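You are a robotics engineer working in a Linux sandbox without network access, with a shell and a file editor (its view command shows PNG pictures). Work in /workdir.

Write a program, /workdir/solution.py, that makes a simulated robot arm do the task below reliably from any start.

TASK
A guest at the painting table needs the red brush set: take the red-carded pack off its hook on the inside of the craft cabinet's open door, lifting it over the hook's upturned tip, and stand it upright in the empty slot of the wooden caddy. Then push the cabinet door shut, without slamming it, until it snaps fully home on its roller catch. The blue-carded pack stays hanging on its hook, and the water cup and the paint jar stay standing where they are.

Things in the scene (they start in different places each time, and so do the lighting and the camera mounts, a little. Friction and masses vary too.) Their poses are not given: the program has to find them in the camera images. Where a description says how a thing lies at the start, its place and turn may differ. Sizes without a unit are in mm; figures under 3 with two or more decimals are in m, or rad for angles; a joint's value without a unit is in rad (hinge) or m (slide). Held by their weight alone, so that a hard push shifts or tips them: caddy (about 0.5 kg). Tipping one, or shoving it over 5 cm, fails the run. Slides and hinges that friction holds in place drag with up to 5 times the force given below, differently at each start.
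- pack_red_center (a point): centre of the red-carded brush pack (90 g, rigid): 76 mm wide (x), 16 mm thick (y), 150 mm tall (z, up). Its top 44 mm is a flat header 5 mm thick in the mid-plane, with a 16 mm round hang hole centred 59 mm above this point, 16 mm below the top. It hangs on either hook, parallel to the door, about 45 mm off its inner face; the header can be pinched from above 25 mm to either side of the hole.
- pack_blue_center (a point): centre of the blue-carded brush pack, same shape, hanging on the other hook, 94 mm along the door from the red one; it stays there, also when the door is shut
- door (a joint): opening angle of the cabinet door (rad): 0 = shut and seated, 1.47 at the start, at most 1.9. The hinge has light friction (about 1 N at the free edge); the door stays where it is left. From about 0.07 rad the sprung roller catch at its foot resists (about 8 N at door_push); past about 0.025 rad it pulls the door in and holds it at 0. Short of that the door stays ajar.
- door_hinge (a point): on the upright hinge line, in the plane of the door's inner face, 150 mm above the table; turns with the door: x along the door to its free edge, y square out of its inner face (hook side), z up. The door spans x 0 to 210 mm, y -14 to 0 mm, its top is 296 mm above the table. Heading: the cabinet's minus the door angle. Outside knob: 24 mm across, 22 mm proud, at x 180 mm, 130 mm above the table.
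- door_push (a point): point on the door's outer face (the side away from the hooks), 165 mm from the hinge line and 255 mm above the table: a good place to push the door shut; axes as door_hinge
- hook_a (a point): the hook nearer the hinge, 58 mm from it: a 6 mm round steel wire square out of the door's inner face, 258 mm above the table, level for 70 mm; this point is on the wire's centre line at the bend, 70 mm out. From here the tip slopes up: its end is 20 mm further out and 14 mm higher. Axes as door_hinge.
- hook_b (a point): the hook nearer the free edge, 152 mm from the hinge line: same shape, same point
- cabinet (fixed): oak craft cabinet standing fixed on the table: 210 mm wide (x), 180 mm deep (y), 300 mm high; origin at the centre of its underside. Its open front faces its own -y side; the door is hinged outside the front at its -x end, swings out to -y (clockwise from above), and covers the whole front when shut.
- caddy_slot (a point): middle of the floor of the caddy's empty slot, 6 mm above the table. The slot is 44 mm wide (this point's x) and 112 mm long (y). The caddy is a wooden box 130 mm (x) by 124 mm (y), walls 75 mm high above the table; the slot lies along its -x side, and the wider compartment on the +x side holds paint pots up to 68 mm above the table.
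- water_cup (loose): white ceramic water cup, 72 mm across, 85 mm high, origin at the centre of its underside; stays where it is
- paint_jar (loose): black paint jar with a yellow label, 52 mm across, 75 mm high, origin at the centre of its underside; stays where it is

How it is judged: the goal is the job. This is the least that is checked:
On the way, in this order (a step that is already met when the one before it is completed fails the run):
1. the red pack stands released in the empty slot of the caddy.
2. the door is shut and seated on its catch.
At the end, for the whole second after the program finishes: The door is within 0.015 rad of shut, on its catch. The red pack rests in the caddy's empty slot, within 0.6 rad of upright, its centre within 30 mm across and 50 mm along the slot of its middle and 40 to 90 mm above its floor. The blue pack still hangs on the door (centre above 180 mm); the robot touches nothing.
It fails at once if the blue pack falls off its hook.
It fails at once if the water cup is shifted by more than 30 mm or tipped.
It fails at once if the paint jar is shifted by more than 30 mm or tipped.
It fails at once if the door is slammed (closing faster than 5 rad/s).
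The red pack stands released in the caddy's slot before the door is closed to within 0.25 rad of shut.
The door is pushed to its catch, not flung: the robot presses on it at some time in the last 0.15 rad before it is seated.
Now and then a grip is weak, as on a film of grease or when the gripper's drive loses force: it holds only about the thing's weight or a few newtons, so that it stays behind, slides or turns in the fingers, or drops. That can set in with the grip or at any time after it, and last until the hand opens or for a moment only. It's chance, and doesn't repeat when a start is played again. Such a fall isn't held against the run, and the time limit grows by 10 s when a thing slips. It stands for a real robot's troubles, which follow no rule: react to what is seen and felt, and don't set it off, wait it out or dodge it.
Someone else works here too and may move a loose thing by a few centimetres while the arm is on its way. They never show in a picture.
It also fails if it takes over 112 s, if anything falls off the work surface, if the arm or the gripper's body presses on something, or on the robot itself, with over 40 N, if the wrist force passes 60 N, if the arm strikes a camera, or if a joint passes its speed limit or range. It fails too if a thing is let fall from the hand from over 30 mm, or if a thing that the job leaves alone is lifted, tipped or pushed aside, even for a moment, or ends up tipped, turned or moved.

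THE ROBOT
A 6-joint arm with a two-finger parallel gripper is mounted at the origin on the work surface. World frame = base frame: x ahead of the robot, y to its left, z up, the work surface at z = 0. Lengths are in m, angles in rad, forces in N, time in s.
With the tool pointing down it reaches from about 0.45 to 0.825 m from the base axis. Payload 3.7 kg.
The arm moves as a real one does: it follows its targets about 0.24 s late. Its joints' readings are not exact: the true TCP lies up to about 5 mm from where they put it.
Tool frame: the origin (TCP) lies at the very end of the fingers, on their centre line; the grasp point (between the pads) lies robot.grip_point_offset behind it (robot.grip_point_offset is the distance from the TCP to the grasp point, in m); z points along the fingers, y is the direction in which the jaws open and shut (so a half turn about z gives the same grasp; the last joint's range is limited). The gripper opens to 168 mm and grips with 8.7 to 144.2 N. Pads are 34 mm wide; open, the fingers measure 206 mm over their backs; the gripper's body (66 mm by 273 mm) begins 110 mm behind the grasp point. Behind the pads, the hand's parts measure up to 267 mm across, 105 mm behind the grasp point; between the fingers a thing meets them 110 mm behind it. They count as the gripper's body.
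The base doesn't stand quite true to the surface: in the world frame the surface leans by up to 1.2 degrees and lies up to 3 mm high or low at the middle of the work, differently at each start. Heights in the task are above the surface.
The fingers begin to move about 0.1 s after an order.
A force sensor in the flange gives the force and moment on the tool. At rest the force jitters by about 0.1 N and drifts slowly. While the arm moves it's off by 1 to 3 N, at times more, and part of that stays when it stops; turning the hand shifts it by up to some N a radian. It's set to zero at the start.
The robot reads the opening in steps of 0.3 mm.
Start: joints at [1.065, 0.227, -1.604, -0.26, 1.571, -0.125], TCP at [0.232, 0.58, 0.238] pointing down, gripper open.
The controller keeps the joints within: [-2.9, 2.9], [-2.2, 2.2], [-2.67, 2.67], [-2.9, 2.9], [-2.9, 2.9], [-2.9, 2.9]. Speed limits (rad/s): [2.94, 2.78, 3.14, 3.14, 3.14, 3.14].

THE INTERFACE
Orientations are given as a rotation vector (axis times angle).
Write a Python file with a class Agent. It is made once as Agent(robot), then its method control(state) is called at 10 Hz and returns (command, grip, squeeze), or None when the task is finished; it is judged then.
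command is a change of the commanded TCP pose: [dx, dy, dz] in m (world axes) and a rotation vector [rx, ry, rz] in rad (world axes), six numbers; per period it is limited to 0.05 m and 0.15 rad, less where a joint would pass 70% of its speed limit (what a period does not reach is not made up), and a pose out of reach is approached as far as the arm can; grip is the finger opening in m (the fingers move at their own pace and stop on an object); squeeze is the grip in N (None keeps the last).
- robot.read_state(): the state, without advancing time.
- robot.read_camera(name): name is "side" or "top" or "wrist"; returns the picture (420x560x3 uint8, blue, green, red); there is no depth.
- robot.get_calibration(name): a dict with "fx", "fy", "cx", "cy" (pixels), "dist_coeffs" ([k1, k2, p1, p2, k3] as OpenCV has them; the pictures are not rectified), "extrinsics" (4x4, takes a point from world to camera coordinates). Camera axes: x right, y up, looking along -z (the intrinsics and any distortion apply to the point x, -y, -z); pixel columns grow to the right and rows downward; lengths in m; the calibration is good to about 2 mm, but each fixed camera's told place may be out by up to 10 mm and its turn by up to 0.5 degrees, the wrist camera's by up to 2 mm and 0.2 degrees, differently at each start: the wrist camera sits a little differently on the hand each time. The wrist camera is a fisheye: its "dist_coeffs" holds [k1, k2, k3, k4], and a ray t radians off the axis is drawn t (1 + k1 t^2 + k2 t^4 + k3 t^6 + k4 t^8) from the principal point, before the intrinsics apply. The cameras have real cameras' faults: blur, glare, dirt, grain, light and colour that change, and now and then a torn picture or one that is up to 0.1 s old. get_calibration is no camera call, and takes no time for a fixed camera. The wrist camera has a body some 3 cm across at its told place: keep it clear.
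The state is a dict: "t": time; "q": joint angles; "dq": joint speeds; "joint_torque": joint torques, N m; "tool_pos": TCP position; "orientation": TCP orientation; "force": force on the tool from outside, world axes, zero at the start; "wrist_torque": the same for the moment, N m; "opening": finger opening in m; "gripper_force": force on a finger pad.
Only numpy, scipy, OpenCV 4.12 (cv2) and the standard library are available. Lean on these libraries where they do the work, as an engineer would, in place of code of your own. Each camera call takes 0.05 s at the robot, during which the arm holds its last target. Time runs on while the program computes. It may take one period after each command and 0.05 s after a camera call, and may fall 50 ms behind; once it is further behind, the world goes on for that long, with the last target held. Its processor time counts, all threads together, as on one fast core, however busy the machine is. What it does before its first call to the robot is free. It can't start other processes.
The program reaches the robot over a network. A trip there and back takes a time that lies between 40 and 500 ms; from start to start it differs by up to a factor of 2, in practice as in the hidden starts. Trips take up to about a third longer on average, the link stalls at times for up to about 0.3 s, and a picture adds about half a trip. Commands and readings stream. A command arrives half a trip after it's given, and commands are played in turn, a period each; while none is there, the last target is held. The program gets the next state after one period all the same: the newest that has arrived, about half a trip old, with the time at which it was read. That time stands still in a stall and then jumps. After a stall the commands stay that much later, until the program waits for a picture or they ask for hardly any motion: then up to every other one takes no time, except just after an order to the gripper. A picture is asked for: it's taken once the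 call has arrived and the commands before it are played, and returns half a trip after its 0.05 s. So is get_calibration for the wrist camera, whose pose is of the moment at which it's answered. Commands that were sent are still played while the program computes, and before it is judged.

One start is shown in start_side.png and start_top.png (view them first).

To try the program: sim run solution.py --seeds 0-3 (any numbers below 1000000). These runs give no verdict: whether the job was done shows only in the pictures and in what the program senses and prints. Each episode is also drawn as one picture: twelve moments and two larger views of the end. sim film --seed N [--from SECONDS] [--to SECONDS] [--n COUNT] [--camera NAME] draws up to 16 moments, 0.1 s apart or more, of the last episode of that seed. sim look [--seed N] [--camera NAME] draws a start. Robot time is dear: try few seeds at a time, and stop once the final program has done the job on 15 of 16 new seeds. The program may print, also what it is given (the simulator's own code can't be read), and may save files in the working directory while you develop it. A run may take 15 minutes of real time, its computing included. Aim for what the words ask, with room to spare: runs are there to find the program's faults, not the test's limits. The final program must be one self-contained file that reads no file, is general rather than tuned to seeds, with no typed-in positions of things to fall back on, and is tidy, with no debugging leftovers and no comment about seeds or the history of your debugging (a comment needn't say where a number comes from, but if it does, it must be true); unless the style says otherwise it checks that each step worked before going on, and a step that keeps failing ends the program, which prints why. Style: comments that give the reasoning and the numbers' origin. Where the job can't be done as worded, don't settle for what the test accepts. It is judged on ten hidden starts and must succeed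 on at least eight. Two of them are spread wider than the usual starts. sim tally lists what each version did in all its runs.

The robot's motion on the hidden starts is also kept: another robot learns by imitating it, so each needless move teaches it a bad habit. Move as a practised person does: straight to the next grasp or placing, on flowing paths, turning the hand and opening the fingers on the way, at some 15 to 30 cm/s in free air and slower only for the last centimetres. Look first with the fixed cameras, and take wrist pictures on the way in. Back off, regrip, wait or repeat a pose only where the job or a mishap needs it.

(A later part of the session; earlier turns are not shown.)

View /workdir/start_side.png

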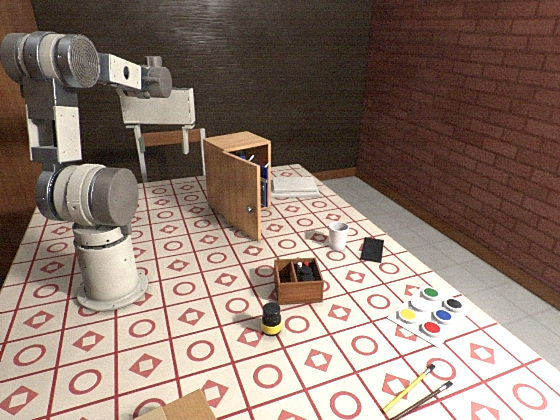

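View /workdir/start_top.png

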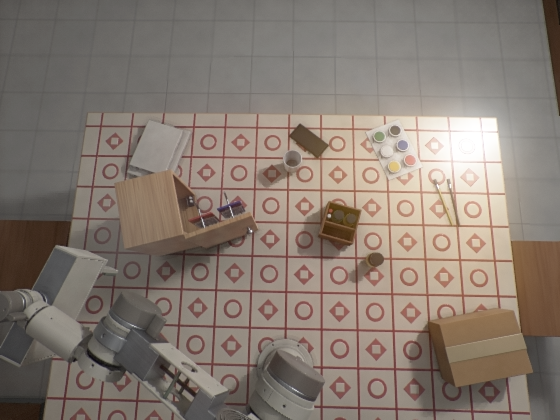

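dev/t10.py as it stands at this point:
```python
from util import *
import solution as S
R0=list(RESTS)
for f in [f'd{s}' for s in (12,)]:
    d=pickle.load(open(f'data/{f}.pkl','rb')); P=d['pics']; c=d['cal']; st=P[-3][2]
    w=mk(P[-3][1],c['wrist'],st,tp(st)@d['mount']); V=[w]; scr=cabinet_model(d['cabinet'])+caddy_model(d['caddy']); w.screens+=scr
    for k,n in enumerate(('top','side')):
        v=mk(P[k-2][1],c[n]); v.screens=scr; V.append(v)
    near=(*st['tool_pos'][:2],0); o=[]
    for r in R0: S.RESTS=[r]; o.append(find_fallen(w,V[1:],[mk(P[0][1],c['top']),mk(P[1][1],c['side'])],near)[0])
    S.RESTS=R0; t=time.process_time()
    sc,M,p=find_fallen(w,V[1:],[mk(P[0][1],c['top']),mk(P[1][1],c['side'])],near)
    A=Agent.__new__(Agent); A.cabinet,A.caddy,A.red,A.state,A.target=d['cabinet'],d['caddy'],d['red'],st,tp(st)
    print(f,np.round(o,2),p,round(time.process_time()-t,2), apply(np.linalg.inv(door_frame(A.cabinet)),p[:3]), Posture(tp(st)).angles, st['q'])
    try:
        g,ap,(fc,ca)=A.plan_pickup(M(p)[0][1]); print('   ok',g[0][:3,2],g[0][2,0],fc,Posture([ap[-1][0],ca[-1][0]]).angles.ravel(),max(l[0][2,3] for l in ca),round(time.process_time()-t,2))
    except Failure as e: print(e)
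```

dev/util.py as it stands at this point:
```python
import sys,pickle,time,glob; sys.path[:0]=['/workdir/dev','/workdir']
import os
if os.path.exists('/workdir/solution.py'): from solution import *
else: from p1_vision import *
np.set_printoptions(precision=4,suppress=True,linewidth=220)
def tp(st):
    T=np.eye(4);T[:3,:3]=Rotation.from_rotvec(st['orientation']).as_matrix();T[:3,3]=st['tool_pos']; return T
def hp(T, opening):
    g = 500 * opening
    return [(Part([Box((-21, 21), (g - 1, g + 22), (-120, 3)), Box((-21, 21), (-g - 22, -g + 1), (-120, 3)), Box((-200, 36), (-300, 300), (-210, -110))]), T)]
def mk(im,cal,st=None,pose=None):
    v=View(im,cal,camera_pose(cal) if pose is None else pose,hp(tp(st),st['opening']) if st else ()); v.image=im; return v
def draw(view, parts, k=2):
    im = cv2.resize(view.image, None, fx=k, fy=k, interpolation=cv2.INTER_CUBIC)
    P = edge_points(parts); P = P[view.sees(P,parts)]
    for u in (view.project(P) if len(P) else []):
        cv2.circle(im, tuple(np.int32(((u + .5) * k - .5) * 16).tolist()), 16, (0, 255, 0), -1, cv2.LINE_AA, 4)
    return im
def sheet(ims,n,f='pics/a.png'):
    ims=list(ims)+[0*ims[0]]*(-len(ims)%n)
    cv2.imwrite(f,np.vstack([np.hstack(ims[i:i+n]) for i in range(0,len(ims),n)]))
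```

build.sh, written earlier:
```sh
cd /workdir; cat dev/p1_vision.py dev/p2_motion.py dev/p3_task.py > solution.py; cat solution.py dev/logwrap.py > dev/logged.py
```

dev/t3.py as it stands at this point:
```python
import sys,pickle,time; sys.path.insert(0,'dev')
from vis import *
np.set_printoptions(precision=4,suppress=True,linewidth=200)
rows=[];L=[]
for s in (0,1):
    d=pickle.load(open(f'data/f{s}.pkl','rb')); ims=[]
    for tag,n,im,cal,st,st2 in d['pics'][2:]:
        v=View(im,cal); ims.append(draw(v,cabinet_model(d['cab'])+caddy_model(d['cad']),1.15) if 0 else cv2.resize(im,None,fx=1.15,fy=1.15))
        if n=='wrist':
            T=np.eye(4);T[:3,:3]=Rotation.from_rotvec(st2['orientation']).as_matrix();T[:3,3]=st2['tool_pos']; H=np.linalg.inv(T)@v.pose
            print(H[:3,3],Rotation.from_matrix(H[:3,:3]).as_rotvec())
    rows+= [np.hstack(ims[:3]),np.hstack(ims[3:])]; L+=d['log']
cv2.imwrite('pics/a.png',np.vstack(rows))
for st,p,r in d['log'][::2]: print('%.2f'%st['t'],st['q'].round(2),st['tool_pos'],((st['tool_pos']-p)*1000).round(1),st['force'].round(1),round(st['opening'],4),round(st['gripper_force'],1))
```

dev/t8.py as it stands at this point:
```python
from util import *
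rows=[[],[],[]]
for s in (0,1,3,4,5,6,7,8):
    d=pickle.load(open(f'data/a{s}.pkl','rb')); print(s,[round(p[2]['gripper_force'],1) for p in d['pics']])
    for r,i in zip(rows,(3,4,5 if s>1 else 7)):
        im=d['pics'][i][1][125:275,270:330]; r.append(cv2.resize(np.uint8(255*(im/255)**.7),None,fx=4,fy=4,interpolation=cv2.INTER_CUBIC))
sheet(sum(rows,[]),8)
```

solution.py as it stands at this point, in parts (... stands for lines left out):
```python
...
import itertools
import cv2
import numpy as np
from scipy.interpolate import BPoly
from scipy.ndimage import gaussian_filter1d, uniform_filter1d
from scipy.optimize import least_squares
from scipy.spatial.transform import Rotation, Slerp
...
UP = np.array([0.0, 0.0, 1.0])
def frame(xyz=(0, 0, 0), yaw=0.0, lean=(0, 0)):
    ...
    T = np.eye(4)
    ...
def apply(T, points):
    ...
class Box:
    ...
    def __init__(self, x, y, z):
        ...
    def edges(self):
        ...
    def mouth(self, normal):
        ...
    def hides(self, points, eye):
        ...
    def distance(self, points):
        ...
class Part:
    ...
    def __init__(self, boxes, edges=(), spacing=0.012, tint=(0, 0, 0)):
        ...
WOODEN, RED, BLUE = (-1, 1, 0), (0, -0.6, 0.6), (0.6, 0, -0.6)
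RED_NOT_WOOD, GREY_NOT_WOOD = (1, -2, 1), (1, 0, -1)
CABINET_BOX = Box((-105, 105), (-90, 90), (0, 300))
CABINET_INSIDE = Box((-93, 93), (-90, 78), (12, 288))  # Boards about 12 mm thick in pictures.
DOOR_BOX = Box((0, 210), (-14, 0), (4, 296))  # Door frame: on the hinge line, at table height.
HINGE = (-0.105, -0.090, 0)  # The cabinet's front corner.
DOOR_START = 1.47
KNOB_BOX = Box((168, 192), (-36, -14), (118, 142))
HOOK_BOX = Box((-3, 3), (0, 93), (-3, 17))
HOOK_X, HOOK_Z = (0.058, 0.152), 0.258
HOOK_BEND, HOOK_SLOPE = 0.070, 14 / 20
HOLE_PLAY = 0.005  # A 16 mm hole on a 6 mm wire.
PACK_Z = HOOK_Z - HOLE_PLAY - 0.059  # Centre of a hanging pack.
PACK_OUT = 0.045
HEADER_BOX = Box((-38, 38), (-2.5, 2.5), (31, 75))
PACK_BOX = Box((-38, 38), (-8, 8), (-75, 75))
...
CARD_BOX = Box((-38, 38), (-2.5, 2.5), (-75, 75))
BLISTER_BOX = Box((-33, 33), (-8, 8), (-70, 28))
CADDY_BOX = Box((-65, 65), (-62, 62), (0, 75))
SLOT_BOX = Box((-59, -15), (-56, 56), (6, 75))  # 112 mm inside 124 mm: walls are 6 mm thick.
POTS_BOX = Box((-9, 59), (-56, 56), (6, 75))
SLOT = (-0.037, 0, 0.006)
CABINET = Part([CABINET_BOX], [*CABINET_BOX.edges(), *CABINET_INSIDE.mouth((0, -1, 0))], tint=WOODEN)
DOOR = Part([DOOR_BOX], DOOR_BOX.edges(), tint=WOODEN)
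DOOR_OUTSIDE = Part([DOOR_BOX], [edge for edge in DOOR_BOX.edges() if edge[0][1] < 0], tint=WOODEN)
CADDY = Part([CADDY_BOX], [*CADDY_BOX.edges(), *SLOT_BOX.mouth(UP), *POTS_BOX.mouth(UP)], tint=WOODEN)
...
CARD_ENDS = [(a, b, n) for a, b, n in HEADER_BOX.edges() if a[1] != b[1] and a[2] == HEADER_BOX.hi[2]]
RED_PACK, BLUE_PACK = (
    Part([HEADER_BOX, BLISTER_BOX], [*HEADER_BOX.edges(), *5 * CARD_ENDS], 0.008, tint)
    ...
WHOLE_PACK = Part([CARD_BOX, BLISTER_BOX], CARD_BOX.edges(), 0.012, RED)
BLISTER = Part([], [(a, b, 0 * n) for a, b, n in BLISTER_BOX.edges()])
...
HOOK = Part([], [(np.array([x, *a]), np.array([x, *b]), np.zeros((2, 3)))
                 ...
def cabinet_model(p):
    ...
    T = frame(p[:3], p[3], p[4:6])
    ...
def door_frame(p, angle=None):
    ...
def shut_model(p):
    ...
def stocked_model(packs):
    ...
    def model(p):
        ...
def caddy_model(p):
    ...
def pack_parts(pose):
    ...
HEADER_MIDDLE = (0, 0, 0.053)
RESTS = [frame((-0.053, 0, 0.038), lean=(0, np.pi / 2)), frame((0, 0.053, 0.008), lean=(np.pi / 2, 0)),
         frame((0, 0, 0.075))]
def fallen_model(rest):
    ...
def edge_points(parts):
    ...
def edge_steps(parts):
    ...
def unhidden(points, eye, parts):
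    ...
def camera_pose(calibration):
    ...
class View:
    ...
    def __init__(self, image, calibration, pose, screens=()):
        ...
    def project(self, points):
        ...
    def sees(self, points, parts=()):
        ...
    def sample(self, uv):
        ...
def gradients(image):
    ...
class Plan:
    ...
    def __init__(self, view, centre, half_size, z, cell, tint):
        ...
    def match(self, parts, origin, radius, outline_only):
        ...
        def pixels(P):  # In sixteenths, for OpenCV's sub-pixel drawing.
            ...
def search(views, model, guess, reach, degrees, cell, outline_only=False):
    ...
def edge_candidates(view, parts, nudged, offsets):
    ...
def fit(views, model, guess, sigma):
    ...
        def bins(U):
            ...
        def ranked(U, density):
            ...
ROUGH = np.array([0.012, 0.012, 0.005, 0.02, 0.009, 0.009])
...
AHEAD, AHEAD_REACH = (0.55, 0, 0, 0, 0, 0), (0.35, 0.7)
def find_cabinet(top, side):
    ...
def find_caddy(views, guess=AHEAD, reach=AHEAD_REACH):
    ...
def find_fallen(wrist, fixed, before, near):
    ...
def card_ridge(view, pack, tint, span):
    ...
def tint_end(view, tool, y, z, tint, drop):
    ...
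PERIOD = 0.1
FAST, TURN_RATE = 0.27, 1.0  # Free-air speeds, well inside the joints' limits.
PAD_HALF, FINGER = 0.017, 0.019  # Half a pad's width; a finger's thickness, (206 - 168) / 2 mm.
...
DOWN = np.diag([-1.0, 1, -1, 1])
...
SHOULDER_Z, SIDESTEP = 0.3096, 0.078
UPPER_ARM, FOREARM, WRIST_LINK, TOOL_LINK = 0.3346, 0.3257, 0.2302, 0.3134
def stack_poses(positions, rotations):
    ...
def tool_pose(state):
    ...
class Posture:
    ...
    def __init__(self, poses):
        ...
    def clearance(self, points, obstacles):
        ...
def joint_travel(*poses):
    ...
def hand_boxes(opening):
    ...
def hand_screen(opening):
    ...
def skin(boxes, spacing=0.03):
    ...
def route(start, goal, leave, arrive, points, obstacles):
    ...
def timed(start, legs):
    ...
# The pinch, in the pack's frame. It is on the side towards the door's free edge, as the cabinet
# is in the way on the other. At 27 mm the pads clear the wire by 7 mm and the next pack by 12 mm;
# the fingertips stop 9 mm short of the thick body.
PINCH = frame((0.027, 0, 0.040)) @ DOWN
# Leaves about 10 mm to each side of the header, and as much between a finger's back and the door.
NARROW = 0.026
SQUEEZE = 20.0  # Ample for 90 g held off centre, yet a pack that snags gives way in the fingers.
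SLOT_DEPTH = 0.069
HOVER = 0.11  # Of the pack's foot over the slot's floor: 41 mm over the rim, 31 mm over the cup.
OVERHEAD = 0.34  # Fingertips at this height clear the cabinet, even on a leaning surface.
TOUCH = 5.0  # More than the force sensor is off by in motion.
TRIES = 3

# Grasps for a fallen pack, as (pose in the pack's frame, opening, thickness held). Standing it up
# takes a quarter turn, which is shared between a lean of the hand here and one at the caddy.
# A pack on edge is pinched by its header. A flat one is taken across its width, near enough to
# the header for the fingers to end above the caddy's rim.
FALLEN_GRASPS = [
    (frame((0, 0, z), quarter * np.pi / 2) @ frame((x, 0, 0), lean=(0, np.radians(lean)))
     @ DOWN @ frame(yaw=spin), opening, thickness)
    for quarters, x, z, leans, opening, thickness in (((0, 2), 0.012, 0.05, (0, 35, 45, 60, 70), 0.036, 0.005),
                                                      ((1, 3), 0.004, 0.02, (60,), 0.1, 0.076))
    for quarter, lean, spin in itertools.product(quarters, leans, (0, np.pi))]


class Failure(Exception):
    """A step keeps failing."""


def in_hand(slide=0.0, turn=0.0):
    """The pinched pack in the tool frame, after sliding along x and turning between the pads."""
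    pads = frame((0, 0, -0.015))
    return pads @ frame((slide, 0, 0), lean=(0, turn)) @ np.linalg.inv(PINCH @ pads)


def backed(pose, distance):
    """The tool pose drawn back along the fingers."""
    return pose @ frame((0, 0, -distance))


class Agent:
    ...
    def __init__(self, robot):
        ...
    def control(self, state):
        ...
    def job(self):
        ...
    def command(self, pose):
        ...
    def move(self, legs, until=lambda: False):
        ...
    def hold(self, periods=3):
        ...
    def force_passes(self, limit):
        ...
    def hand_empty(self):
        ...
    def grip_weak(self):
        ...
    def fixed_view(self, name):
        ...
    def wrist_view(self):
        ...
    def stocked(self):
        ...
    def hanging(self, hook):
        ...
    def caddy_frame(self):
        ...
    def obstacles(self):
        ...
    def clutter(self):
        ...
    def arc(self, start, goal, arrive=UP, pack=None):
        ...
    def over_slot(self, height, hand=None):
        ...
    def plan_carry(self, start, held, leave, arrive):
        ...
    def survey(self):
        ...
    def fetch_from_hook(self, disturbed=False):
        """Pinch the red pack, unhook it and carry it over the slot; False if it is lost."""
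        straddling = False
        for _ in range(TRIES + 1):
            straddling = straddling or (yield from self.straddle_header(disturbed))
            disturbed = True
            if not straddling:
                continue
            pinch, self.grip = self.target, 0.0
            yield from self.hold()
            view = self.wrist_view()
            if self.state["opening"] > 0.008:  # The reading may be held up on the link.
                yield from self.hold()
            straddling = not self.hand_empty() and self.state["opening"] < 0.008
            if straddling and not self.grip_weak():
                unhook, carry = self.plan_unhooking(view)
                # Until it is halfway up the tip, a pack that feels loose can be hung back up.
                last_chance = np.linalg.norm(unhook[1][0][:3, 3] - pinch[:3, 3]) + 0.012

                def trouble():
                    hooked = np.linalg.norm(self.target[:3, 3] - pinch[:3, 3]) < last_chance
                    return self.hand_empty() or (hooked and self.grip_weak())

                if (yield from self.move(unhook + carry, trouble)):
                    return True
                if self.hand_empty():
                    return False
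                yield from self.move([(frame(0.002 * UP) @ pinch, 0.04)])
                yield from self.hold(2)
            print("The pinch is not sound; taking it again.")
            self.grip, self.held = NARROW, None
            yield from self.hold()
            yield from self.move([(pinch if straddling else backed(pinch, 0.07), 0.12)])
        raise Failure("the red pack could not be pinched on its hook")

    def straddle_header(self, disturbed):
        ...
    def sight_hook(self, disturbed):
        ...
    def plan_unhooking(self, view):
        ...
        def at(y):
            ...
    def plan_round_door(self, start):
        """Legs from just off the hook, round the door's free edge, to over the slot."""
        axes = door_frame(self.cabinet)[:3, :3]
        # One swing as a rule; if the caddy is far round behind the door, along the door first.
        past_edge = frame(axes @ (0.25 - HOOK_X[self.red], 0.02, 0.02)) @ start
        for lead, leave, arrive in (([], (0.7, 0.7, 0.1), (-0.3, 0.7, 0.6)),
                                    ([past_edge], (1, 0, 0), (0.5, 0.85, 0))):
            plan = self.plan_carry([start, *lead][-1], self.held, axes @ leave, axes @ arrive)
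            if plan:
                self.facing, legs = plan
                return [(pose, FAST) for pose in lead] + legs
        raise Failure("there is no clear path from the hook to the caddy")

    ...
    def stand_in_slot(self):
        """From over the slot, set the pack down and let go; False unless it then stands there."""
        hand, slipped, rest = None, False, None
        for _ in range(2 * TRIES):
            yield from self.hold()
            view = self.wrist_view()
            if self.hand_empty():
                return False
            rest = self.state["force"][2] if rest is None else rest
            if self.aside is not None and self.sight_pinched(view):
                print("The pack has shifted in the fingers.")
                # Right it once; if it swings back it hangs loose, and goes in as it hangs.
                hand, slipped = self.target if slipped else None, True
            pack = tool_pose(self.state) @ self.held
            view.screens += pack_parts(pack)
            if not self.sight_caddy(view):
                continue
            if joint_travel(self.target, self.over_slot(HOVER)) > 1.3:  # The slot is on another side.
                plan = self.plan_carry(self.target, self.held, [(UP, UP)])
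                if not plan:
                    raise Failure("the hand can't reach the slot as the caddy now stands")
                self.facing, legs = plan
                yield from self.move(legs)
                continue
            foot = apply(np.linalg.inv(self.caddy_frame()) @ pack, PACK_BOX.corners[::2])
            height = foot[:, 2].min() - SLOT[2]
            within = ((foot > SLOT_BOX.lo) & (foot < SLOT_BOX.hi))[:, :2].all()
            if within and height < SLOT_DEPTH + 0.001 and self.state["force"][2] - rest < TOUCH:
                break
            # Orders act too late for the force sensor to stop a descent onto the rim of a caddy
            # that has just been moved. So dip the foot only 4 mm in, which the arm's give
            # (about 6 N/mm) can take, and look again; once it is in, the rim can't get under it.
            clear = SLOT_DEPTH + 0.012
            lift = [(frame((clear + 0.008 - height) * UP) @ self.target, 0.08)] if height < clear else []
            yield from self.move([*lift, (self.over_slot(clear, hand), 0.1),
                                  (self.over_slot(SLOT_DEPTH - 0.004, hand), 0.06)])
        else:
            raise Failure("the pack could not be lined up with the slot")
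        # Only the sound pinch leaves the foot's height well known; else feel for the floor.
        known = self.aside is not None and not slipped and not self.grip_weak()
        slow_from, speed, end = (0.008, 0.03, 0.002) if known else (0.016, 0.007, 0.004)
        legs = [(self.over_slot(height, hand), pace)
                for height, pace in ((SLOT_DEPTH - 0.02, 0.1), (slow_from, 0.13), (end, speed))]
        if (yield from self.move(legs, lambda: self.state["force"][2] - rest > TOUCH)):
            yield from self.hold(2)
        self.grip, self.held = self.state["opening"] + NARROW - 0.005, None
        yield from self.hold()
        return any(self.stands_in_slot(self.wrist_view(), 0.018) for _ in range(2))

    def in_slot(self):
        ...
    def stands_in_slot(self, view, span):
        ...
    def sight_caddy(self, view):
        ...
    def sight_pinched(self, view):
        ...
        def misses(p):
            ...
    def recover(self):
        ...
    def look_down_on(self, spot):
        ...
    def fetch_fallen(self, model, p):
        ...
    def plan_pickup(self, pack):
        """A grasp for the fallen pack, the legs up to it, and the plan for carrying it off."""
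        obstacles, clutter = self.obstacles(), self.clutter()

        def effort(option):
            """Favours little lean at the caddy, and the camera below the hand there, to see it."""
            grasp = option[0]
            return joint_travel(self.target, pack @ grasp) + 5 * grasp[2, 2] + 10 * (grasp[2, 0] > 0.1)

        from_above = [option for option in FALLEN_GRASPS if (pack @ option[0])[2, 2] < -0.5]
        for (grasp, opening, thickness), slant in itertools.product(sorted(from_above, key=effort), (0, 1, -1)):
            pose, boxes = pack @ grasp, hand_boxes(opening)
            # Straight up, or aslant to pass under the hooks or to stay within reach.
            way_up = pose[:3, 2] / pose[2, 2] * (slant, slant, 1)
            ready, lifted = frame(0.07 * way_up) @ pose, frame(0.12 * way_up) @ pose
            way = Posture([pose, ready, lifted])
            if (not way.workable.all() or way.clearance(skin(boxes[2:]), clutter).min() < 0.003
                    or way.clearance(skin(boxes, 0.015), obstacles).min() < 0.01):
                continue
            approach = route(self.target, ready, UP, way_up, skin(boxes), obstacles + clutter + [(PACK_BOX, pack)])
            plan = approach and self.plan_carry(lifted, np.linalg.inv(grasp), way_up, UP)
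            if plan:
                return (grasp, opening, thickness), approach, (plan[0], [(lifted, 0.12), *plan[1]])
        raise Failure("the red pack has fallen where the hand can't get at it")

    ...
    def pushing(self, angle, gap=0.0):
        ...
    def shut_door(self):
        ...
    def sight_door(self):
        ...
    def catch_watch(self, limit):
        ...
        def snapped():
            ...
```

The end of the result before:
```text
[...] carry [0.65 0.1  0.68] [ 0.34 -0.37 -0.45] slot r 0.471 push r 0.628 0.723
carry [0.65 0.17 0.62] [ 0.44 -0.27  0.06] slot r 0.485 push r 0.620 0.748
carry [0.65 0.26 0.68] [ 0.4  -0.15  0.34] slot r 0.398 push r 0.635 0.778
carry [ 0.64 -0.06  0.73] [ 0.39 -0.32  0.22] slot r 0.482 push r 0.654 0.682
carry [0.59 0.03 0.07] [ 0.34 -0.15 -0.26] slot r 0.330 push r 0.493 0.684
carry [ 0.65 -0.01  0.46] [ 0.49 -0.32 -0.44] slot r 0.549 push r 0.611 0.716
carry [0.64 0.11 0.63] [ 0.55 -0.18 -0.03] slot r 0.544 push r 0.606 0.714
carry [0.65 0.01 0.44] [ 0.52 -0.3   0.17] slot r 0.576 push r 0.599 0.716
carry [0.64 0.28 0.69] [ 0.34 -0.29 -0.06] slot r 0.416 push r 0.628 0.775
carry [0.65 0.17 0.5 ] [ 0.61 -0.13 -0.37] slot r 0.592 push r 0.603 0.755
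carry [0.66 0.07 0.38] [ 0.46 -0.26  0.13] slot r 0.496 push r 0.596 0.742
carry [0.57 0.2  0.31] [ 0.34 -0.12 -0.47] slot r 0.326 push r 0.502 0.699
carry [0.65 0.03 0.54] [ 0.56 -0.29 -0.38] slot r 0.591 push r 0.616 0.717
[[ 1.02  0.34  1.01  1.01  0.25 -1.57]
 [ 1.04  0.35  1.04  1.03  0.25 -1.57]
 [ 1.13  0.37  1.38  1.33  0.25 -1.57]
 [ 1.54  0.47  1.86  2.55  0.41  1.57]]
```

```bash
cd /workdir; export OPENBLAS_NUM_THREADS=1; python3 - <<'E'
s=open('dev/p3_task.py').read()
def rep(a,b):
    global s
    assert a in s,a
    s=s.replace(a,b)
rep("for _ in range(TRIES + 1):","for _ in range(2 * TRIES):")
a=s.index("        # One swing as a rule"); b=s.index("            plan = self.plan_carry([start")
s=s[:a]+'''        # One swing as a rule. If the caddy is far round behind the door: a flatter one, or along
        # the door first, high or (where the arm reaches further) low; last of all, over the door.
        high, low = (frame(axes @ (0.25 - HOOK_X[self.red], 0.018, z)) @ start for z in (0.02, -0.04))
        along, round_edge = (1, 0, 0), (0.5, 0.85, 0)
        ways = [([], (0.7, 0.7, 0.1), (-0.3, 0.7, 0.6)), ([], (0.95, 0.3, 0), round_edge),
                ([high], along, round_edge), ([low], along, round_edge), ([], UP, UP)]
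        for lead, leave, arrive in ways:
'''+s[b:]
rep("self.plan_carry(self.target, self.held, [(UP, UP)])","self.plan_carry(self.target, self.held, UP, UP)")
open('dev/p3_task.py','w').write(s)
E
sh dev/build.sh; python3 dev/t16.py; awk 'length>105{print FNR": "$0}' solution.py
```

```bash
cd /workdir; sed -n 180,480p dev/p3_task.py
```

```text
carry [ 0.64 -0.06  0.73] [ 0.39 -0.32  0.22] slot r 0.482 push r 0.654 0.682
carry [0.59 0.03 0.07] [ 0.34 -0.15 -0.26] slot r 0.330 push r 0.493 0.684
carry [0.64 0.28 0.69] [ 0.34 -0.29 -0.06] slot r 0.416 push r 0.628 0.775
carry [0.57 0.2  0.31] [ 0.34 -0.12 -0.47] slot r 0.326 push r 0.502 0.699
[[ 1.02  0.34  1.01  1.01  0.25 -1.57]
 [ 1.04  0.35  1.04  1.03  0.25 -1.57]
 [ 1.13  0.37  1.38  1.31  0.25  1.45]
 [ 1.54  0.47  1.86  2.55  0.41  1.69]]
267:                 cv2.fillConvexPoly(mask, cv2.convexHull(pixels(apply(T, box.corners))), 255, cv2.LINE_8, 4)
481:         swing = Rotation.from_euler("z", np.arctan2(wrist[:, 1], wrist[:, 0]) - np.arcsin(SIDESTEP / radius))
518:     return Part([Box((-21, 21), (gap, gap + 23), (-120, 3)), Box((-21, 21), (-gap - 23, -gap), (-120, 3)),
597:     for quarters, x, z, leans, opening, thickness in (((0, 2), 0.012, 0.05, (0, 35, 45, 60, 70), 0.036, 0.005),
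771:             self.red = int(np.argmax([card_ridge(top, T, RED, 0.02)[0] - card_ridge(top, T, BLUE, 0.02)[0]
869:         unhook = [(at(y), 0.05) for y in (min(out + 0.012, HOOK_BEND), HOOK_BEND, 0.1)] + [(at(0.12), 0.15)]
957:         same, other = (search([view], caddy_model, p, 0.012, turns, 0.002)[0] for turns in ([0], [90, 180, -90]))
1013:         if score > needed and CADDY_BOX.distance(apply(np.linalg.inv(self.caddy_frame()), p[:3])) > 0.005:
1024:         pose[:3, 3] = *spot[:2] * min(1, 0.76 / np.linalg.norm(spot[:2])), OVERHEAD  # Its reach up there.
1041:         yield from self.move([(frame(0.8 * way_up) @ pose, 0.1), (frame(0.15 * way_up) @ pose, 0.08), (pose, 0.015)],
1067:         for (grasp, opening, thickness), slant in itertools.product(sorted(from_above, key=effort), (0, 1, -1)):
1076:             approach = route(self.target, ready, UP, way_up, skin(boxes), obstacles + clutter + [(PACK_BOX, pack)])
1106:         legs += self.arc(clear, self.pushing(angle, 0.03), -door_frame(self.cabinet)[:3, 1], self.in_slot())
1126:             p, support = fit([self.wrist_view()], shut_model, [*self.cabinet[:6], 0.02], [*ROUGH / 4, 0.04])
```

```text
                         @ np.linalg.inv(held) for z in (HOVER, 0))
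            ends = Posture([high, low, backed(low, 0.045)])
            if ends.workable.all() and ends.clearance(body, obstacles + self.clutter()).min() > 0.01:
                options.append((joint_travel(start, high) + 5 * abs(skew), facing + skew, high))
        for _, facing, high in sorted(options, key=lambda option: option[0]):
            legs = route(start, high, leave, arrive, points, obstacles + self.clutter())
            if legs:
                return facing, legs
        return None

    # Taking the pack off its hook

    def survey(self):
        """Find the cabinet, the caddy and the red pack's hook with the fixed cameras."""
        for _ in range(TRIES):
            top, side = self.first_views = self.fixed_view("top"), self.fixed_view("side")
            cabinet_score, cabinet = find_cabinet(top, side)
            self.cabinet = np.r_[cabinet, PACK_OUT, PACK_OUT]
            self.red = int(np.argmax([card_ridge(top, T, RED, 0.02)[0] - card_ridge(top, T, BLUE, 0.02)[0]
                                      for T in map(self.hanging, (0, 1))]))
            top.screens = side.screens = cabinet_model(cabinet)  # Its corners look like the caddy's.
            caddy_score, self.caddy = find_caddy([top, side])
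            if min(cabinet_score, caddy_score) > 0.33:  # True matches score about 0.5 or more.
                return
        raise Failure("the fixed cameras do not show the cabinet and the caddy")

    def fetch_from_hook(self, disturbed=False):
        """Pinch the red pack, unhook it and carry it over the slot; False if it is lost."""
        straddling = False
        for _ in range(2 * TRIES):
            straddling = straddling or (yield from self.straddle_header(disturbed))
            disturbed = True
            if not straddling:
                continue
            pinch, self.grip = self.target, 0.0
            yield from self.hold()
            view = self.wrist_view()
            if self.state["opening"] > 0.008:  # The reading may be held up on the link.
                yield from self.hold()
            straddling = not self.hand_empty() and self.state["opening"] < 0.008
            if straddling and not self.grip_weak():
                unhook, carry = self.plan_unhooking(view)
                # Until it is halfway up the tip, a pack that feels loose can be hung back up.
                last_chance = np.linalg.norm(unhook[1][0][:3, 3] - pinch[:3, 3]) + 0.012

                def trouble():
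                    hooked = np.linalg.norm(self.target[:3, 3] - pinch[:3, 3]) < last_chance
                    return self.hand_empty() or (hooked and self.grip_weak())

                if (yield from self.move(unhook + carry, trouble)):
                    return True
                if self.hand_empty():
                    return False
                yield from self.move([(frame(0.002 * UP) @ pinch, 0.04)])
                yield from self.hold(2)
            print("The pinch is not sound; taking it again.")
            self.grip, self.held = NARROW, None
            yield from self.hold()
            yield from self.move([(pinch if straddling else backed(pinch, 0.07), 0.12)])
        raise Failure("the red pack could not be pinched on its hook")

    def straddle_header(self, disturbed):
        """Look from just above, and lower the open fingers over the header; False if not there."""
        self.grip = NARROW
        # Fingertips 30 mm over the door; not so far along it that the cabinet leaves the picture.
        look = frame((min(HOOK_X[self.red], 0.135), PACK_OUT, PACK_Z + 0.092))
        yield from self.move(self.arc(self.target, door_frame(self.cabinet) @ look @ PINCH))
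        yield from self.hold(4)
        if not self.sight_hook(disturbed):
            return False
        # If the pack hangs close in, the finger behind it has less room.
        self.grip = float(np.clip(2 * (self.cabinet[7 + self.red] - FINGER - 0.006), 0.012, NARROW))
        pinch = self.hanging(self.red) @ PINCH
        above = backed(pinch, 0.066)  # Lined up before the fingertips pass the door's top.
        if (yield from self.move([(above, 0.12), (backed(pinch, 0.006), 0.12), (pinch, 0.04)],
                                 self.force_passes(12))):
            yield from self.hold(2)  # Closing while still sinking would press the pack onto the wire.
            return True
        yield from self.move([(above, 0.2)])
        return False

    def sight_hook(self, disturbed):
        """Refine the door and the packs with the wrist camera; False if this is the blue one's hook."""
        guess = self.cabinet
        sigma = [*ROUGH / 2, 0.06, 0.008, 0.008] if disturbed else [*ROUGH, 0.008, 0.004, 0.004]
        for _ in range(TRIES):
            view = self.wrist_view()
            self.cabinet, support = fit([view], self.stocked(), guess, sigma)
            pack = self.hanging(self.red)
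            here, blue = (card_ridge(view, pack, tint, 0.004)[0] for tint in (RED, BLUE))
            red, offset = card_ridge(view, pack, RED, 0.03)
            if support > 0.2 and max(red, blue) > 0.04:  # Good fits have a support near 0.4.
                if blue > max(here, 0.04):
                    self.red = 1 - self.red
                    return False
                if here < 0.3 * red:  # It has been slid along its wire.
                    self.cabinet[7 + self.red] += offset
                return True
        raise Failure("the wrist camera does not show the red pack on its hook")

    def plan_unhooking(self, view):
        """Legs that keep the hole centred on the wire, out and up the tip; and legs on to the caddy.

        The tip leaves under 3 mm of play, so they start from where the closed jaws have put the pack.
        """
        tool = tool_pose(self.state)
        (slide, self.aside), _ = fit([view], lambda p: pack_parts(tool @ frame((*p, 0)) @ in_hand()),
                                     (0, 0), (0.002, 0.0015))
        self.held = in_hand(slide)
        p, _ = fit([view], self.stocked(), self.cabinet, [*ROUGH / 5, 0.004, 0.002, 0.002])
        axes, out = door_frame(self.cabinet)[:3, :3], p[7 + self.red]

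        def at(y):
            rise = HOLE_PLAY + HOOK_SLOPE * max(0, y - HOOK_BEND)
            return frame(axes @ (0, y - out, rise)) @ self.target

        unhook = [(at(y), 0.05) for y in (min(out + 0.012, HOOK_BEND), HOOK_BEND, 0.1)] + [(at(0.12), 0.15)]
        return unhook, self.plan_round_door(unhook[-1][0])

    def plan_round_door(self, start):
        """Legs from just off the hook, round the door's free edge, to over the slot."""
        axes = door_frame(self.cabinet)[:3, :3]
        # One swing as a rule. If the caddy is far round behind the door: a flatter one, or along
        # the door first, high or (where the arm reaches further) low; last of all, over the door.
        high, low = (frame(axes @ (0.25 - HOOK_X[self.red], 0.018, z)) @ start for z in (0.02, -0.04))
        along, round_edge = (1, 0, 0), (0.5, 0.85, 0)
        ways = [([], (0.7, 0.7, 0.1), (-0.3, 0.7, 0.6)), ([], (0.95, 0.3, 0), round_edge),
                ([high], along, round_edge), ([low], along, round_edge), ([], UP, UP)]
        for lead, leave, arrive in ways:
            plan = self.plan_carry([start, *lead][-1], self.held, axes @ leave, axes @ arrive)
            if plan:
                self.facing, legs = plan
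                return [(pose, FAST) for pose in lead] + legs
        raise Failure("there is no clear path from the hook to the caddy")

    # Standing it in the caddy

    def stand_in_slot(self):
        """From over the slot, set the pack down and let go; False unless it then stands there."""
        hand, slipped, rest = None, False, None
        for _ in range(2 * TRIES):
            yield from self.hold()
            view = self.wrist_view()
            if self.hand_empty():
                return False
            rest = self.state["force"][2] if rest is None else rest
            if self.aside is not None and self.sight_pinched(view):
                print("The pack has shifted in the fingers.")
                # Right it once; if it swings back it hangs loose, and goes in as it hangs.
                hand, slipped = self.target if slipped else None, True
            pack = tool_pose(self.state) @ self.held
            view.screens += pack_parts(pack)
            if not self.sight_caddy(view):
                continue
            if joint_travel(self.target, self.over_slot(HOVER)) > 1.3:  # The slot is on another side.
                plan = self.plan_carry(self.target, self.held, UP, UP)
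                if not plan:
                    raise Failure("the hand can't reach the slot as the caddy now stands")
                self.facing, legs = plan
                yield from self.move(legs)
                continue
            foot = apply(np.linalg.inv(self.caddy_frame()) @ pack, PACK_BOX.corners[::2])
            height = foot[:, 2].min() - SLOT[2]
            within = ((foot > SLOT_BOX.lo) & (foot < SLOT_BOX.hi))[:, :2].all()
            if within and height < SLOT_DEPTH + 0.001 and self.state["force"][2] - rest < TOUCH:
                break
            # Orders act too late for the force sensor to stop a descent onto the rim of a caddy
            # that has just been moved. So dip the foot only 4 mm in, which the arm's give
            # (about 6 N/mm) can take, and look again; once it is in, the rim can't get under it.
            clear = SLOT_DEPTH + 0.012
            lift = [(frame((clear + 0.008 - height) * UP) @ self.target, 0.08)] if height < clear else []
            yield from self.move([*lift, (self.over_slot(clear, hand), 0.1),
                                  (self.over_slot(SLOT_DEPTH - 0.004, hand), 0.06)])
        else:
            raise Failure("the pack could not be lined up with the slot")
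        # Only the sound pinch leaves the foot's height well known; else feel for the floor.
        known = self.aside is not None and not slipped and not self.grip_weak()
        slow_from, speed, end = (0.008, 0.03, 0.002) if known else (0.016, 0.007, 0.004)
        legs = [(self.over_slot(height, hand), pace)
                for height, pace in ((SLOT_DEPTH - 0.02, 0.1), (slow_from, 0.13), (end, speed))]
        if (yield from self.move(legs, lambda: self.state["force"][2] - rest > TOUCH)):
            yield from self.hold(2)
        self.grip, self.held = self.state["opening"] + NARROW - 0.005, None
        yield from self.hold()
        return any(self.stands_in_slot(self.wrist_view(), 0.018) for _ in range(2))

    def in_slot(self):
        return self.caddy_frame() @ frame(SLOT + PACK_BOX.hi[2] * UP, np.pi / 2)

    def stands_in_slot(self, view, span):
        """Whether the red header shows above the slot, within span of its middle."""
        pack = self.in_slot()
        eye = apply(np.linalg.inv(pack), view.eye)
        if abs(eye[1]) > eye[2]:  # A leaning hand sees its face rather than its top edge.
            face = apply(pack, [[(x, 0, 0.047) for x in np.linspace(-0.025, 0.025, 9)]])
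            return np.median(view.sample(view.project(face)) @ RED_NOT_WOOD) > 0.2
        return card_ridge(view, pack, RED, span)[0] > 0.05

    def sight_caddy(self, view):
        """Find the caddy afresh, as someone may have moved it; False if the picture is no good."""
        _, p = search([view], caddy_model, self.caddy, 0.07, range(-20, 21, 4), 0.003)[0]
        sigma = ROUGH * (0.3, 0.3, 1, 1.5, 1, 1)
        p, support = fit([view], caddy_model, p, sigma)
        # Glare can hide the divider from the fixed cameras: check the quarter turn from here.
        same, other = (search([view], caddy_model, p, 0.012, turns, 0.002)[0] for turns in ([0], [90, 180, -90]))
        if other[0] > same[0] + 0.025:  # The right one leads by about 0.05.
            p, support = fit([view], caddy_model, other[1], sigma)
        if support > 0.25:  # Good fits have about 0.5.
            self.caddy = p
        return support > 0.25

    def sight_pinched(self, view):
        """Measure the pinched pack; True if it has slid or turned between the pads.

        The camera sees it edge on, but the far ends of the red top edge and of the grey
        blister lie 47 mm apart in height, and so give its slide and its turn.
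        """
        tool, eye = tool_pose(self.state), self.mount[:3, 3]
        corners = [(-0.038, 0, 0.075), (-0.033, 0, 0.028), (-0.033, 0, -0.06)]
        depths = apply(in_hand(), corners)[:2, 2]
        top = tint_end(view, tool, self.aside, depths[0], RED_NOT_WOOD, 0.3)
        blister = tint_end(view, tool, self.aside - 0.006, depths[1], GREY_NOT_WOOD, 0.12)
        # Unmoved, both end at 65 mm. The pack's weight can only swing its foot in under the fingers,
        # which shortens the blister; an end much further out is a like-coloured background.
        if blister is None or blister > 0.068:
            return False
        weights = 1000 * np.array([top is not None and top < 0.076, 1])

        def misses(p):
            rays = apply(in_hand(*p), corners) - eye
            slopes = rays[:, 0] / rays[:, 2]
            ends = eye[0] + (depths - eye[2]) * (slopes[0], slopes[1:].max())
            return [*weights * (ends - (top or 0, blister)), p[0] / 0.003]  # It seldom slides far.

        held = in_hand(*least_squares(misses, (0.0, 0.0), x_scale=(0.01, 0.2)).x)
        foot = (0, 0, PACK_BOX.lo[2])
        moved = np.linalg.norm(apply(held, foot) - apply(self.held, foot)) > 0.01  # Twice the scatter.
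        if moved:
            self.held = held
        return moved

    # Getting back a pack that slipped away

    def recover(self):
        """Find the pack that has left the hand and bring it to the slot; True once it stands there."""
        print("The red pack is not in the hand; looking for it.")
        self.grip, self.held, self.aside = max(self.grip, NARROW), None, None
        lost = self.state["tool_pos"]
        yield from self.hold()
        view = yield from self.look_down_on(lost)
        if np.linalg.norm(lost[:2] - self.caddy[:2]) < 0.12:
            self.sight_caddy(view)
        fixed = [self.fixed_view("top"), self.fixed_view("side")]
        for each in (view, *fixed):
            each.screens += cabinet_model(self.cabinet) + caddy_model(self.caddy)
        score, model, p = find_fallen(view, fixed, self.first_views, (*lost[:2], self.caddy[2]))
        hook = self.hanging(self.red)
        by_hook = np.linalg.norm(lost - hook[:3, 3]) < 0.13
        # A half-hidden pack scores as little as 0.3; ask for more if something red is on the hook.
        needed = 0.42 if by_hook and card_ridge(view, hook, RED, 0.03)[0] > 0.1 else 0.3
        if score > needed and CADDY_BOX.distance(apply(np.linalg.inv(self.caddy_frame()), p[:3])) > 0.005:
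            return (yield from self.fetch_fallen(model, p)) and (yield from self.stand_in_slot())
        if by_hook:
            return (yield from self.fetch_from_hook(True)) and (yield from self.stand_in_slot())
        if self.stands_in_slot(view, 0.045):  # It fell in, and may lean on a wall.
            return True
        raise Failure("the red pack has fallen where it can't be found")

    def look_down_on(self, spot):
        """A wrist view of the table around the spot, with the fingertips above the cabinet's height."""
        pose = door_frame(self.cabinet) @ DOWN
        pose[:3, 3] = *spot[:2] * min(1, 0.76 / np.linalg.norm(spot[:2])), OVERHEAD  # Its reach up there.
        clear = backed(self.target, 0.04)
        yield from self.move([(clear, 0.15), *self.arc(clear, pose)])
        yield from self.hold(4)
        return self.wrist_view()

    def fetch_fallen(self, model, p):
        """Pick the pack off the table and carry it upright over the slot; False if it is lost."""
        (grasp, opening, thickness), approach, (self.facing, carry) = self.plan_pickup(model(p)[0][1])
        self.grip = opening
        yield from self.move(approach)
        way_up = self.target[:3, 3] - (model(p)[0][1] @ grasp)[:3, 3]
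        yield from self.hold(4)
        view = self.wrist_view()
        p, _ = fit([view], model, search([view], model, p, 0.015, range(-9, 10, 3), 0.002)[0][1],
                   (0.004, 0.004, 0.003, 0.03))
        pose = model(p)[0][1] @ grasp
        yield from self.move([(frame(0.8 * way_up) @ pose, 0.1), (frame(0.15 * way_up) @ pose, 0.08), (pose, 0.015)],
                             self.force_passes(8))
        yield from self.hold()
        for _ in range(TRIES):
            self.grip = 0.0
            yield from self.hold(9)  # The fingers' travel, and the trip there and back.
            if not self.grip_weak() or self.hand_empty():
                break
            self.grip = opening
            yield from self.hold(5)
        if self.state["opening"] < thickness - 0.002:
            self.grip = opening
            return False
```

```bash
cd /workdir; export OPENBLAS_NUM_THREADS=1; python3 - <<'E'
def edit(f,pairs):
    s=open(f).read()
    for a,b in pairs:
        assert a in s,a
        s=s.replace(a,b)
    open(f,'w').write(s)
edit('dev/p1_vision.py',[("                cv2.fillConvexPoly(mask, cv2.convexHull(pixels(apply(T, box.corners))), 255, cv2.LINE_8, 4)","                hull = cv2.convexHull(pixels(apply(T, box.corners)))\n                cv2.fillConvexPoly(mask, hull, 255, cv2.LINE_8, 4)")])
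edit('dev/p2_motion.py',[('''        swing = Rotation.from_euler("z", np.arctan2(wrist[:, 1], wrist[:, 0]) - np.arcsin(SIDESTEP / radius))''','''        bearing = np.arctan2(wrist[:, 1], wrist[:, 0])
        swing = Rotation.from_euler("z", bearing - np.arcsin(SIDESTEP / radius))'''),
("(-120, 3)), Box((-21, 21), (-gap","(-120, 3)),\n                 Box((-21, 21), (-gap")])
s=open('dev/p3_task.py').read(); a=s.index('# Grasps for a fallen pack'); b=s.index('class Failure')
edit('dev/p3_task.py',[(s[a:b],'\n'),
('def backed(','''def fallen_grasps():
    """Grasps for a fallen pack, as (pose in the pack's frame, opening, thickness held).

    Standing it up takes a quarter turn, shared between a lean of the hand on the table and the
    lean listed here, at the caddy. A pack on edge is pinched by its header. A flat one is taken
    across its width, near enough to the header for the fingers to end above the caddy's rim.
    """
    by_header = (0, 2), 0.012, 0.05, (0, 35, 45, 60, 70), 0.036, 0.005
    across = (1, 3), 0.004, 0.02, (60,), 0.1, 0.076
    for quarters, x, z, leans, opening, thickness in (by_header, across):
        for quarter, lean, spin in itertools.product(quarters, np.radians(leans), (0, np.pi)):
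            pose = frame((0, 0, z), quarter * np.pi / 2) @ frame((x, 0, 0), lean=(0, lean))
            yield pose @ DOWN @ frame(yaw=spin), opening, thickness


def backed('''),
('''            self.red = int(np.argmax([card_ridge(top, T, RED, 0.02)[0] - card_ridge(top, T, BLUE, 0.02)[0]
                                      for T in map(self.hanging, (0, 1))]))''','''            redder = [card_ridge(top, pack, RED, 0.02)[0] - card_ridge(top, pack, BLUE, 0.02)[0]
                      for pack in map(self.hanging, (0, 1))]
            self.red = int(np.argmax(redder))'''),
(''', HOOK_BEND, 0.1)] + [(at(0.12), 0.15)]''',''', HOOK_BEND, 0.1)]
        unhook.append((at(0.12), 0.15))  # The tip ends 93 mm out; here the inner finger is past it too.'''),
("0.012, turns, 0.002)[0] for turns","0.012, turns, 0.002)[0]\n                       for turns"),
('''        if np.linalg.norm(lost[:2] - self.caddy[:2]) < 0.12:
''','''        by_caddy = np.linalg.norm(lost[:2] - self.caddy[:2]) < 0.12
        if by_caddy:
'''),
("score > needed and CADDY_BOX.distance(apply(np.linalg.inv(self.caddy_frame()), p[:3])) > 0.005:","score > needed and np.linalg.norm(p[:2] - self.caddy[:2]) > 0.075:  # Not in the caddy."),
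("if self.stands_in_slot(view, 0.045):","if by_caddy and self.stands_in_slot(view, 0.045):"),
("        pose[:3, 3] = *spot[:2] * min(1, 0.76 / np.linalg.norm(spot[:2])), OVERHEAD  # Its reach up there.","        within_reach = min(1, 0.76 / np.linalg.norm(spot[:2]))  # The arm reaches less far up there.\n        pose[:3, 3] = *(within_reach * spot[:2]), OVERHEAD"),
('''        yield from self.move([(frame(0.8 * way_up) @ pose, 0.1), (frame(0.15 * way_up) @ pose, 0.08), (pose, 0.015)],
                             self.force_passes(8))''','''        legs = [(frame(share * way_up) @ pose, pace)
                for share, pace in ((0.8, 0.1), (0.15, 0.08), (0, 0.015))]
        yield from self.move(legs, self.force_passes(8))'''),
('''[option for option in FALLEN_GRASPS if (pack @ option[0])[2, 2] < -0.5]''','''sorted((g for g in fallen_grasps() if (pack @ g[0])[2, 2] < -0.5), key=effort)'''),
("sorted(from_above, key=effort), (0","from_above, (0"),
("skin(boxes), obstacles + clutter + [","skin(boxes),\n                             obstacles + clutter + ["),
("        legs += self.arc(clear, self.pushing(angle, 0.03), -door_frame(self.cabinet)[:3, 1], self.in_slot())","        outward = -door_frame(self.cabinet)[:3, 1]\n        legs += self.arc(clear, self.pushing(angle, 0.03), outward, self.in_slot())"),
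('''        for _ in range(TRIES):
            p, support = fit([self.wrist_view()], shut_model, [*self.cabinet[:6], 0.02], [*ROUGH / 4, 0.04])''','''        guess = [*self.cabinet[:6], 0.02]  # Between shut and ajar, so as to favour neither.
        for _ in range(TRIES):
            p, support = fit([self.wrist_view()], shut_model, guess, [*ROUGH / 4, 0.04])'''),
("hand, slipped = self.target if slipped else None, True","hand, slipped = (self.target if slipped else None), True"),
("More than the force sensor is off by in motion.","Above the 1 to 3 N by which the force sensor is off in motion."),
("SLOT_DEPTH = 0.069\n","SLOT_DEPTH = SLOT_BOX.hi[2] - SLOT_BOX.lo[2]\n")])
E
sh dev/build.sh; awk 'length>105{print FNR": "$0}' solution.py; python3 dev/t10.py; python3 - <<'E'
import sys; sys.path.insert(0,'dev')
from util import *
A=Agent.__new__(Agent)
for s in (0,1):
    d=pickle.load(open(f'data/f{s}.pkl','rb')); tag,n,im,cal,st,st2=[p for p in d['pics'] if p[0]=='caddy'][0]; v=mk(im,cal,st2); A.caddy=d['cad']; A.sight_caddy(v)
    print('empty',[card_ridge(v,A.in_slot(),t,sp)[0].round(2) for t in (RED,RED_NOT_WOOD) for sp in (.018,.045)])
    A.caddy=d['cad']+[0,0,0,np.pi/2,0,0]; print(A.sight_caddy(v),A.caddy,d['cad'])
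for s in [2,9,*range(13,24)]:
    d=pickle.load(open(f'data/a{s}.pkl','rb')); A.caddy=d['caddy']; p=d['pics'][-2]; v=mk(p[1],d['cal']['wrist'],p[2],tp(p[2])@d['mount'])
    print(s,np.array([card_ridge(v,A.in_slot(),t,.018) for t in (RED,RED_NOT_WOOD)]).ravel())
E
```

```text
d12 [0.34 0.31 0.24] [0.6222 0.1686 0.     5.3233] 4.03 [ 0.2456  0.1137 -0.0026] [[ 0.3078 -0.0028 -0.0046  1.6608]] [ 0.3078  0.2613 -1.2455  0.0613  1.5662 -1.6608]
   ok [ 0.5736 -0.     -0.8192] -0.573576436351046 1.5707963267948966 [-0.1527  0.7791  0.6332  2.6018 -0.6937  0.4649  0.4118 -0.6736] 0.263528 4.75
empty [np.float64(0.02), np.float64(0.02), np.float64(0.04), np.float64(0.04)]
True [ 0.5456 -0.3039  0.0163  1.2351  0.0023 -0.0025] [ 0.546  -0.3     0.     -0.3316  0.      0.    ]
empty [np.float64(0.02), np.float64(0.05), np.float64(0.04), np.float64(0.04)]
True [ 0.5521 -0.1627  0.0014  0.1717  0.0026  0.0027] [ 0.543  -0.15    0.      0.1396  0.      0.    ]
2 [ 0.3561 -0.004   0.6571 -0.003 ]
9 [ 0.3157 -0.005   0.6079 -0.004 ]
13 [ 0.2672 -0.002   0.6367 -0.002 ]
14 [0.2416 0.002  0.5758 0.002 ]
15 [0.1273 0.018  0.205  0.002 ]
16 [ 0.2082 -0.004   0.5114 -0.003 ]
17 [0.26   0.     0.6544 0.    ]
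18 [ 0.3003 -0.003   0.665  -0.002 ]
19 [0.1496 0.002  0.4506 0.001 ]
20 [0.2678 0.001  0.7062 0.001 ]
21 [ 0.2422 -0.004   0.5615 -0.003 ]
22 [ 0.2138 -0.001   0.5371 -0.001 ]
23 [ 0.28   -0.002   0.6254 -0.001 ]
```

```bash
cd /workdir; export OPENBLAS_NUM_THREADS=1; python3 - <<'E'
s=open('dev/p3_task.py').read()
s=s.replace("card_ridge(view, pack, RED, span)[0] > 0.05","card_ridge(view, pack, RED_NOT_WOOD, span)[0] > 0.1  # An empty slot gives about 0.04.")
s=s.replace('''        same, other = (search([view], caddy_model, p, 0.012''','''        level = [*p[:2], self.caddy[2], p[3], 0, 0]  # A wrong turn would have bent the height to fit.
        same, other = (search([view], caddy_model, level, 0.012''')
open('dev/p3_task.py','w').write(s)
E
sh dev/build.sh; python3 - <<'E'
import sys; sys.path.insert(0,'dev')
from util import *
A=Agent.__new__(Agent)
for s in [*range(2,10),*range(13,24)]:
    d=pickle.load(open(f'data/a{s}.pkl','rb')); n,im,st=[p for p in d['pics'] if p[0]=='wrist' and p[2]['gripper_force']>1 and p[2]['tool_pos'][1]<-.1][0]
    v=mk(im,d['cal']['wrist'],st,tp(st)@d['mount']); v.screens+=pack_parts(tp(st)@in_hand()); o=[]
    for k in range(4):
        A.caddy=d['caddy']*[1,1,0,1,0,0]+[0,0,0,k*np.pi/2,0,0]; ok=A.sight_caddy(v); o.append(int(ok and np.cos(A.caddy[3]-d['caddy'][3])>.999))
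    print(s,o,end='; ')
E
sim run solution.py --seeds 100-107 | tee final1.txt
```

```text
2 [1, 1, 1, 1]; 3 [1, 1, 1, 1]; 4 [1, 1, 1, 1]; 5 [1, 1, 1, 1]; 6 [1, 1, 1, 1]; 7 [1, 1, 1, 1]; 8 [1, 1, 1, 1]; 9 [1, 1, 1, 1]; 13 [1, 1, 1, 1]; 14 [1, 1, 1, 1]; 15 [1, 1, 1, 1]; 16 [1, 1, 1, 0]; 17 [1, 1, 1, 1]; 18 [1, 1, 1, 1]; 19 [1, 1, 1, 1]; 20 [1, 1, 1, 1]; 21 [1, 1, 0, 1]; 22 [1, 1, 1, 1]; 23 [1, 1, 1, 1]; seed 100: ran (24.47 s, 1.05 s of it while the program computed)
  peaks (forces smoothed over 0.04 s; joint_speed as a share of its limit): {'wrist_N': 14.07, 'joint_speed': 0.29}
  printed:
    Done: the red pack stands in the caddy and the door is shut.
seed 101: ran (27.67 s, 1.13 s of it while the program computed)
  peaks (forces smoothed over 0.04 s; joint_speed as a share of its limit): {'wrist_N': 11.47, 'joint_speed': 0.29}
  printed:
    The pinch is not sound; taking it again.
    Done: the red pack stands in the caddy and the door is shut.
seed 102: ran (25.24 s, 0.97 s of it while the program computed)
  peaks (forces smoothed over 0.04 s; joint_speed as a share of its limit): {'wrist_N': 12.04, 'joint_speed': 0.41}; upsets: ['caddy was moved 26 mm at 11.5 s']
  printed:
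    Done: the red pack stands in the caddy and the door is shut.
seed 103: ran (24.04 s, 1.02 s of it while the program computed)
  peaks (forces smoothed over 0.04 s; joint_speed as a share of its limit): {'wrist_N': 13.65, 'joint_speed': 0.27}; upsets: ['caddy was moved 18 mm at 11.0 s']
  printed:
    Done: the red pack stands in the caddy and the door is shut.
seed 104: ran (24.98 s, 1.02 s of it while the program computed)
  peaks (forces smoothed over 0.04 s; joint_speed as a share of its limit): {'wrist_N': 12.58, 'joint_speed': 0.22}
  printed:
    Done: the red pack stands in the caddy and the door is shut.
seed 105: ran (28.29 s, 1.12 s of it while the program computed)
  peaks (forces smoothed over 0.04 s; joint_speed as a share of its limit): {'wrist_N': 34.32, 'joint_speed': 0.25}; upsets: ['caddy was moved 29 mm at 13.1 s']
  printed:
    The pack has shifted in the fingers.
    Done: the red pack stands in the caddy and the door is shut.
seed 106: ran (26.2 s, 0.99 s of it while the program computed)
  peaks (forces smoothed over 0.04 s; joint_speed as a share of its limit): {'wrist_N': 13.26, 'joint_speed': 0.28}
  printed:
    The pack has shifted in the fingers.
    Done: the red pack stands in the caddy and the door is shut.
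seed 107: ran (25.07 s, 1.02 s of it while the program computed)
  peaks (forces smoothed over 0.04 s; joint_speed as a share of its limit): {'wrist_N': 13.37, 'joint_speed': 0.27}
  printed:
    Done: the red pack stands in the caddy and the door is shut.
seed 100 drawn, picture: /workdir/pics/film_69_100.png
seed 101 drawn, picture: /workdir/pics/film_69_101.png
seed 102 drawn, picture: /workdir/pics/film_69_102.png
seed 103 drawn, picture: /workdir/pics/film_69_103.png
seed 104 drawn, picture: /workdir/pics/film_69_104.png
seed 105 drawn, picture: /workdir/pics/film_69_105.png
seed 106 drawn, picture: /workdir/pics/film_69_106.png
seed 107 drawn, picture: /workdir/pics/film_69_107.png
8 run
```

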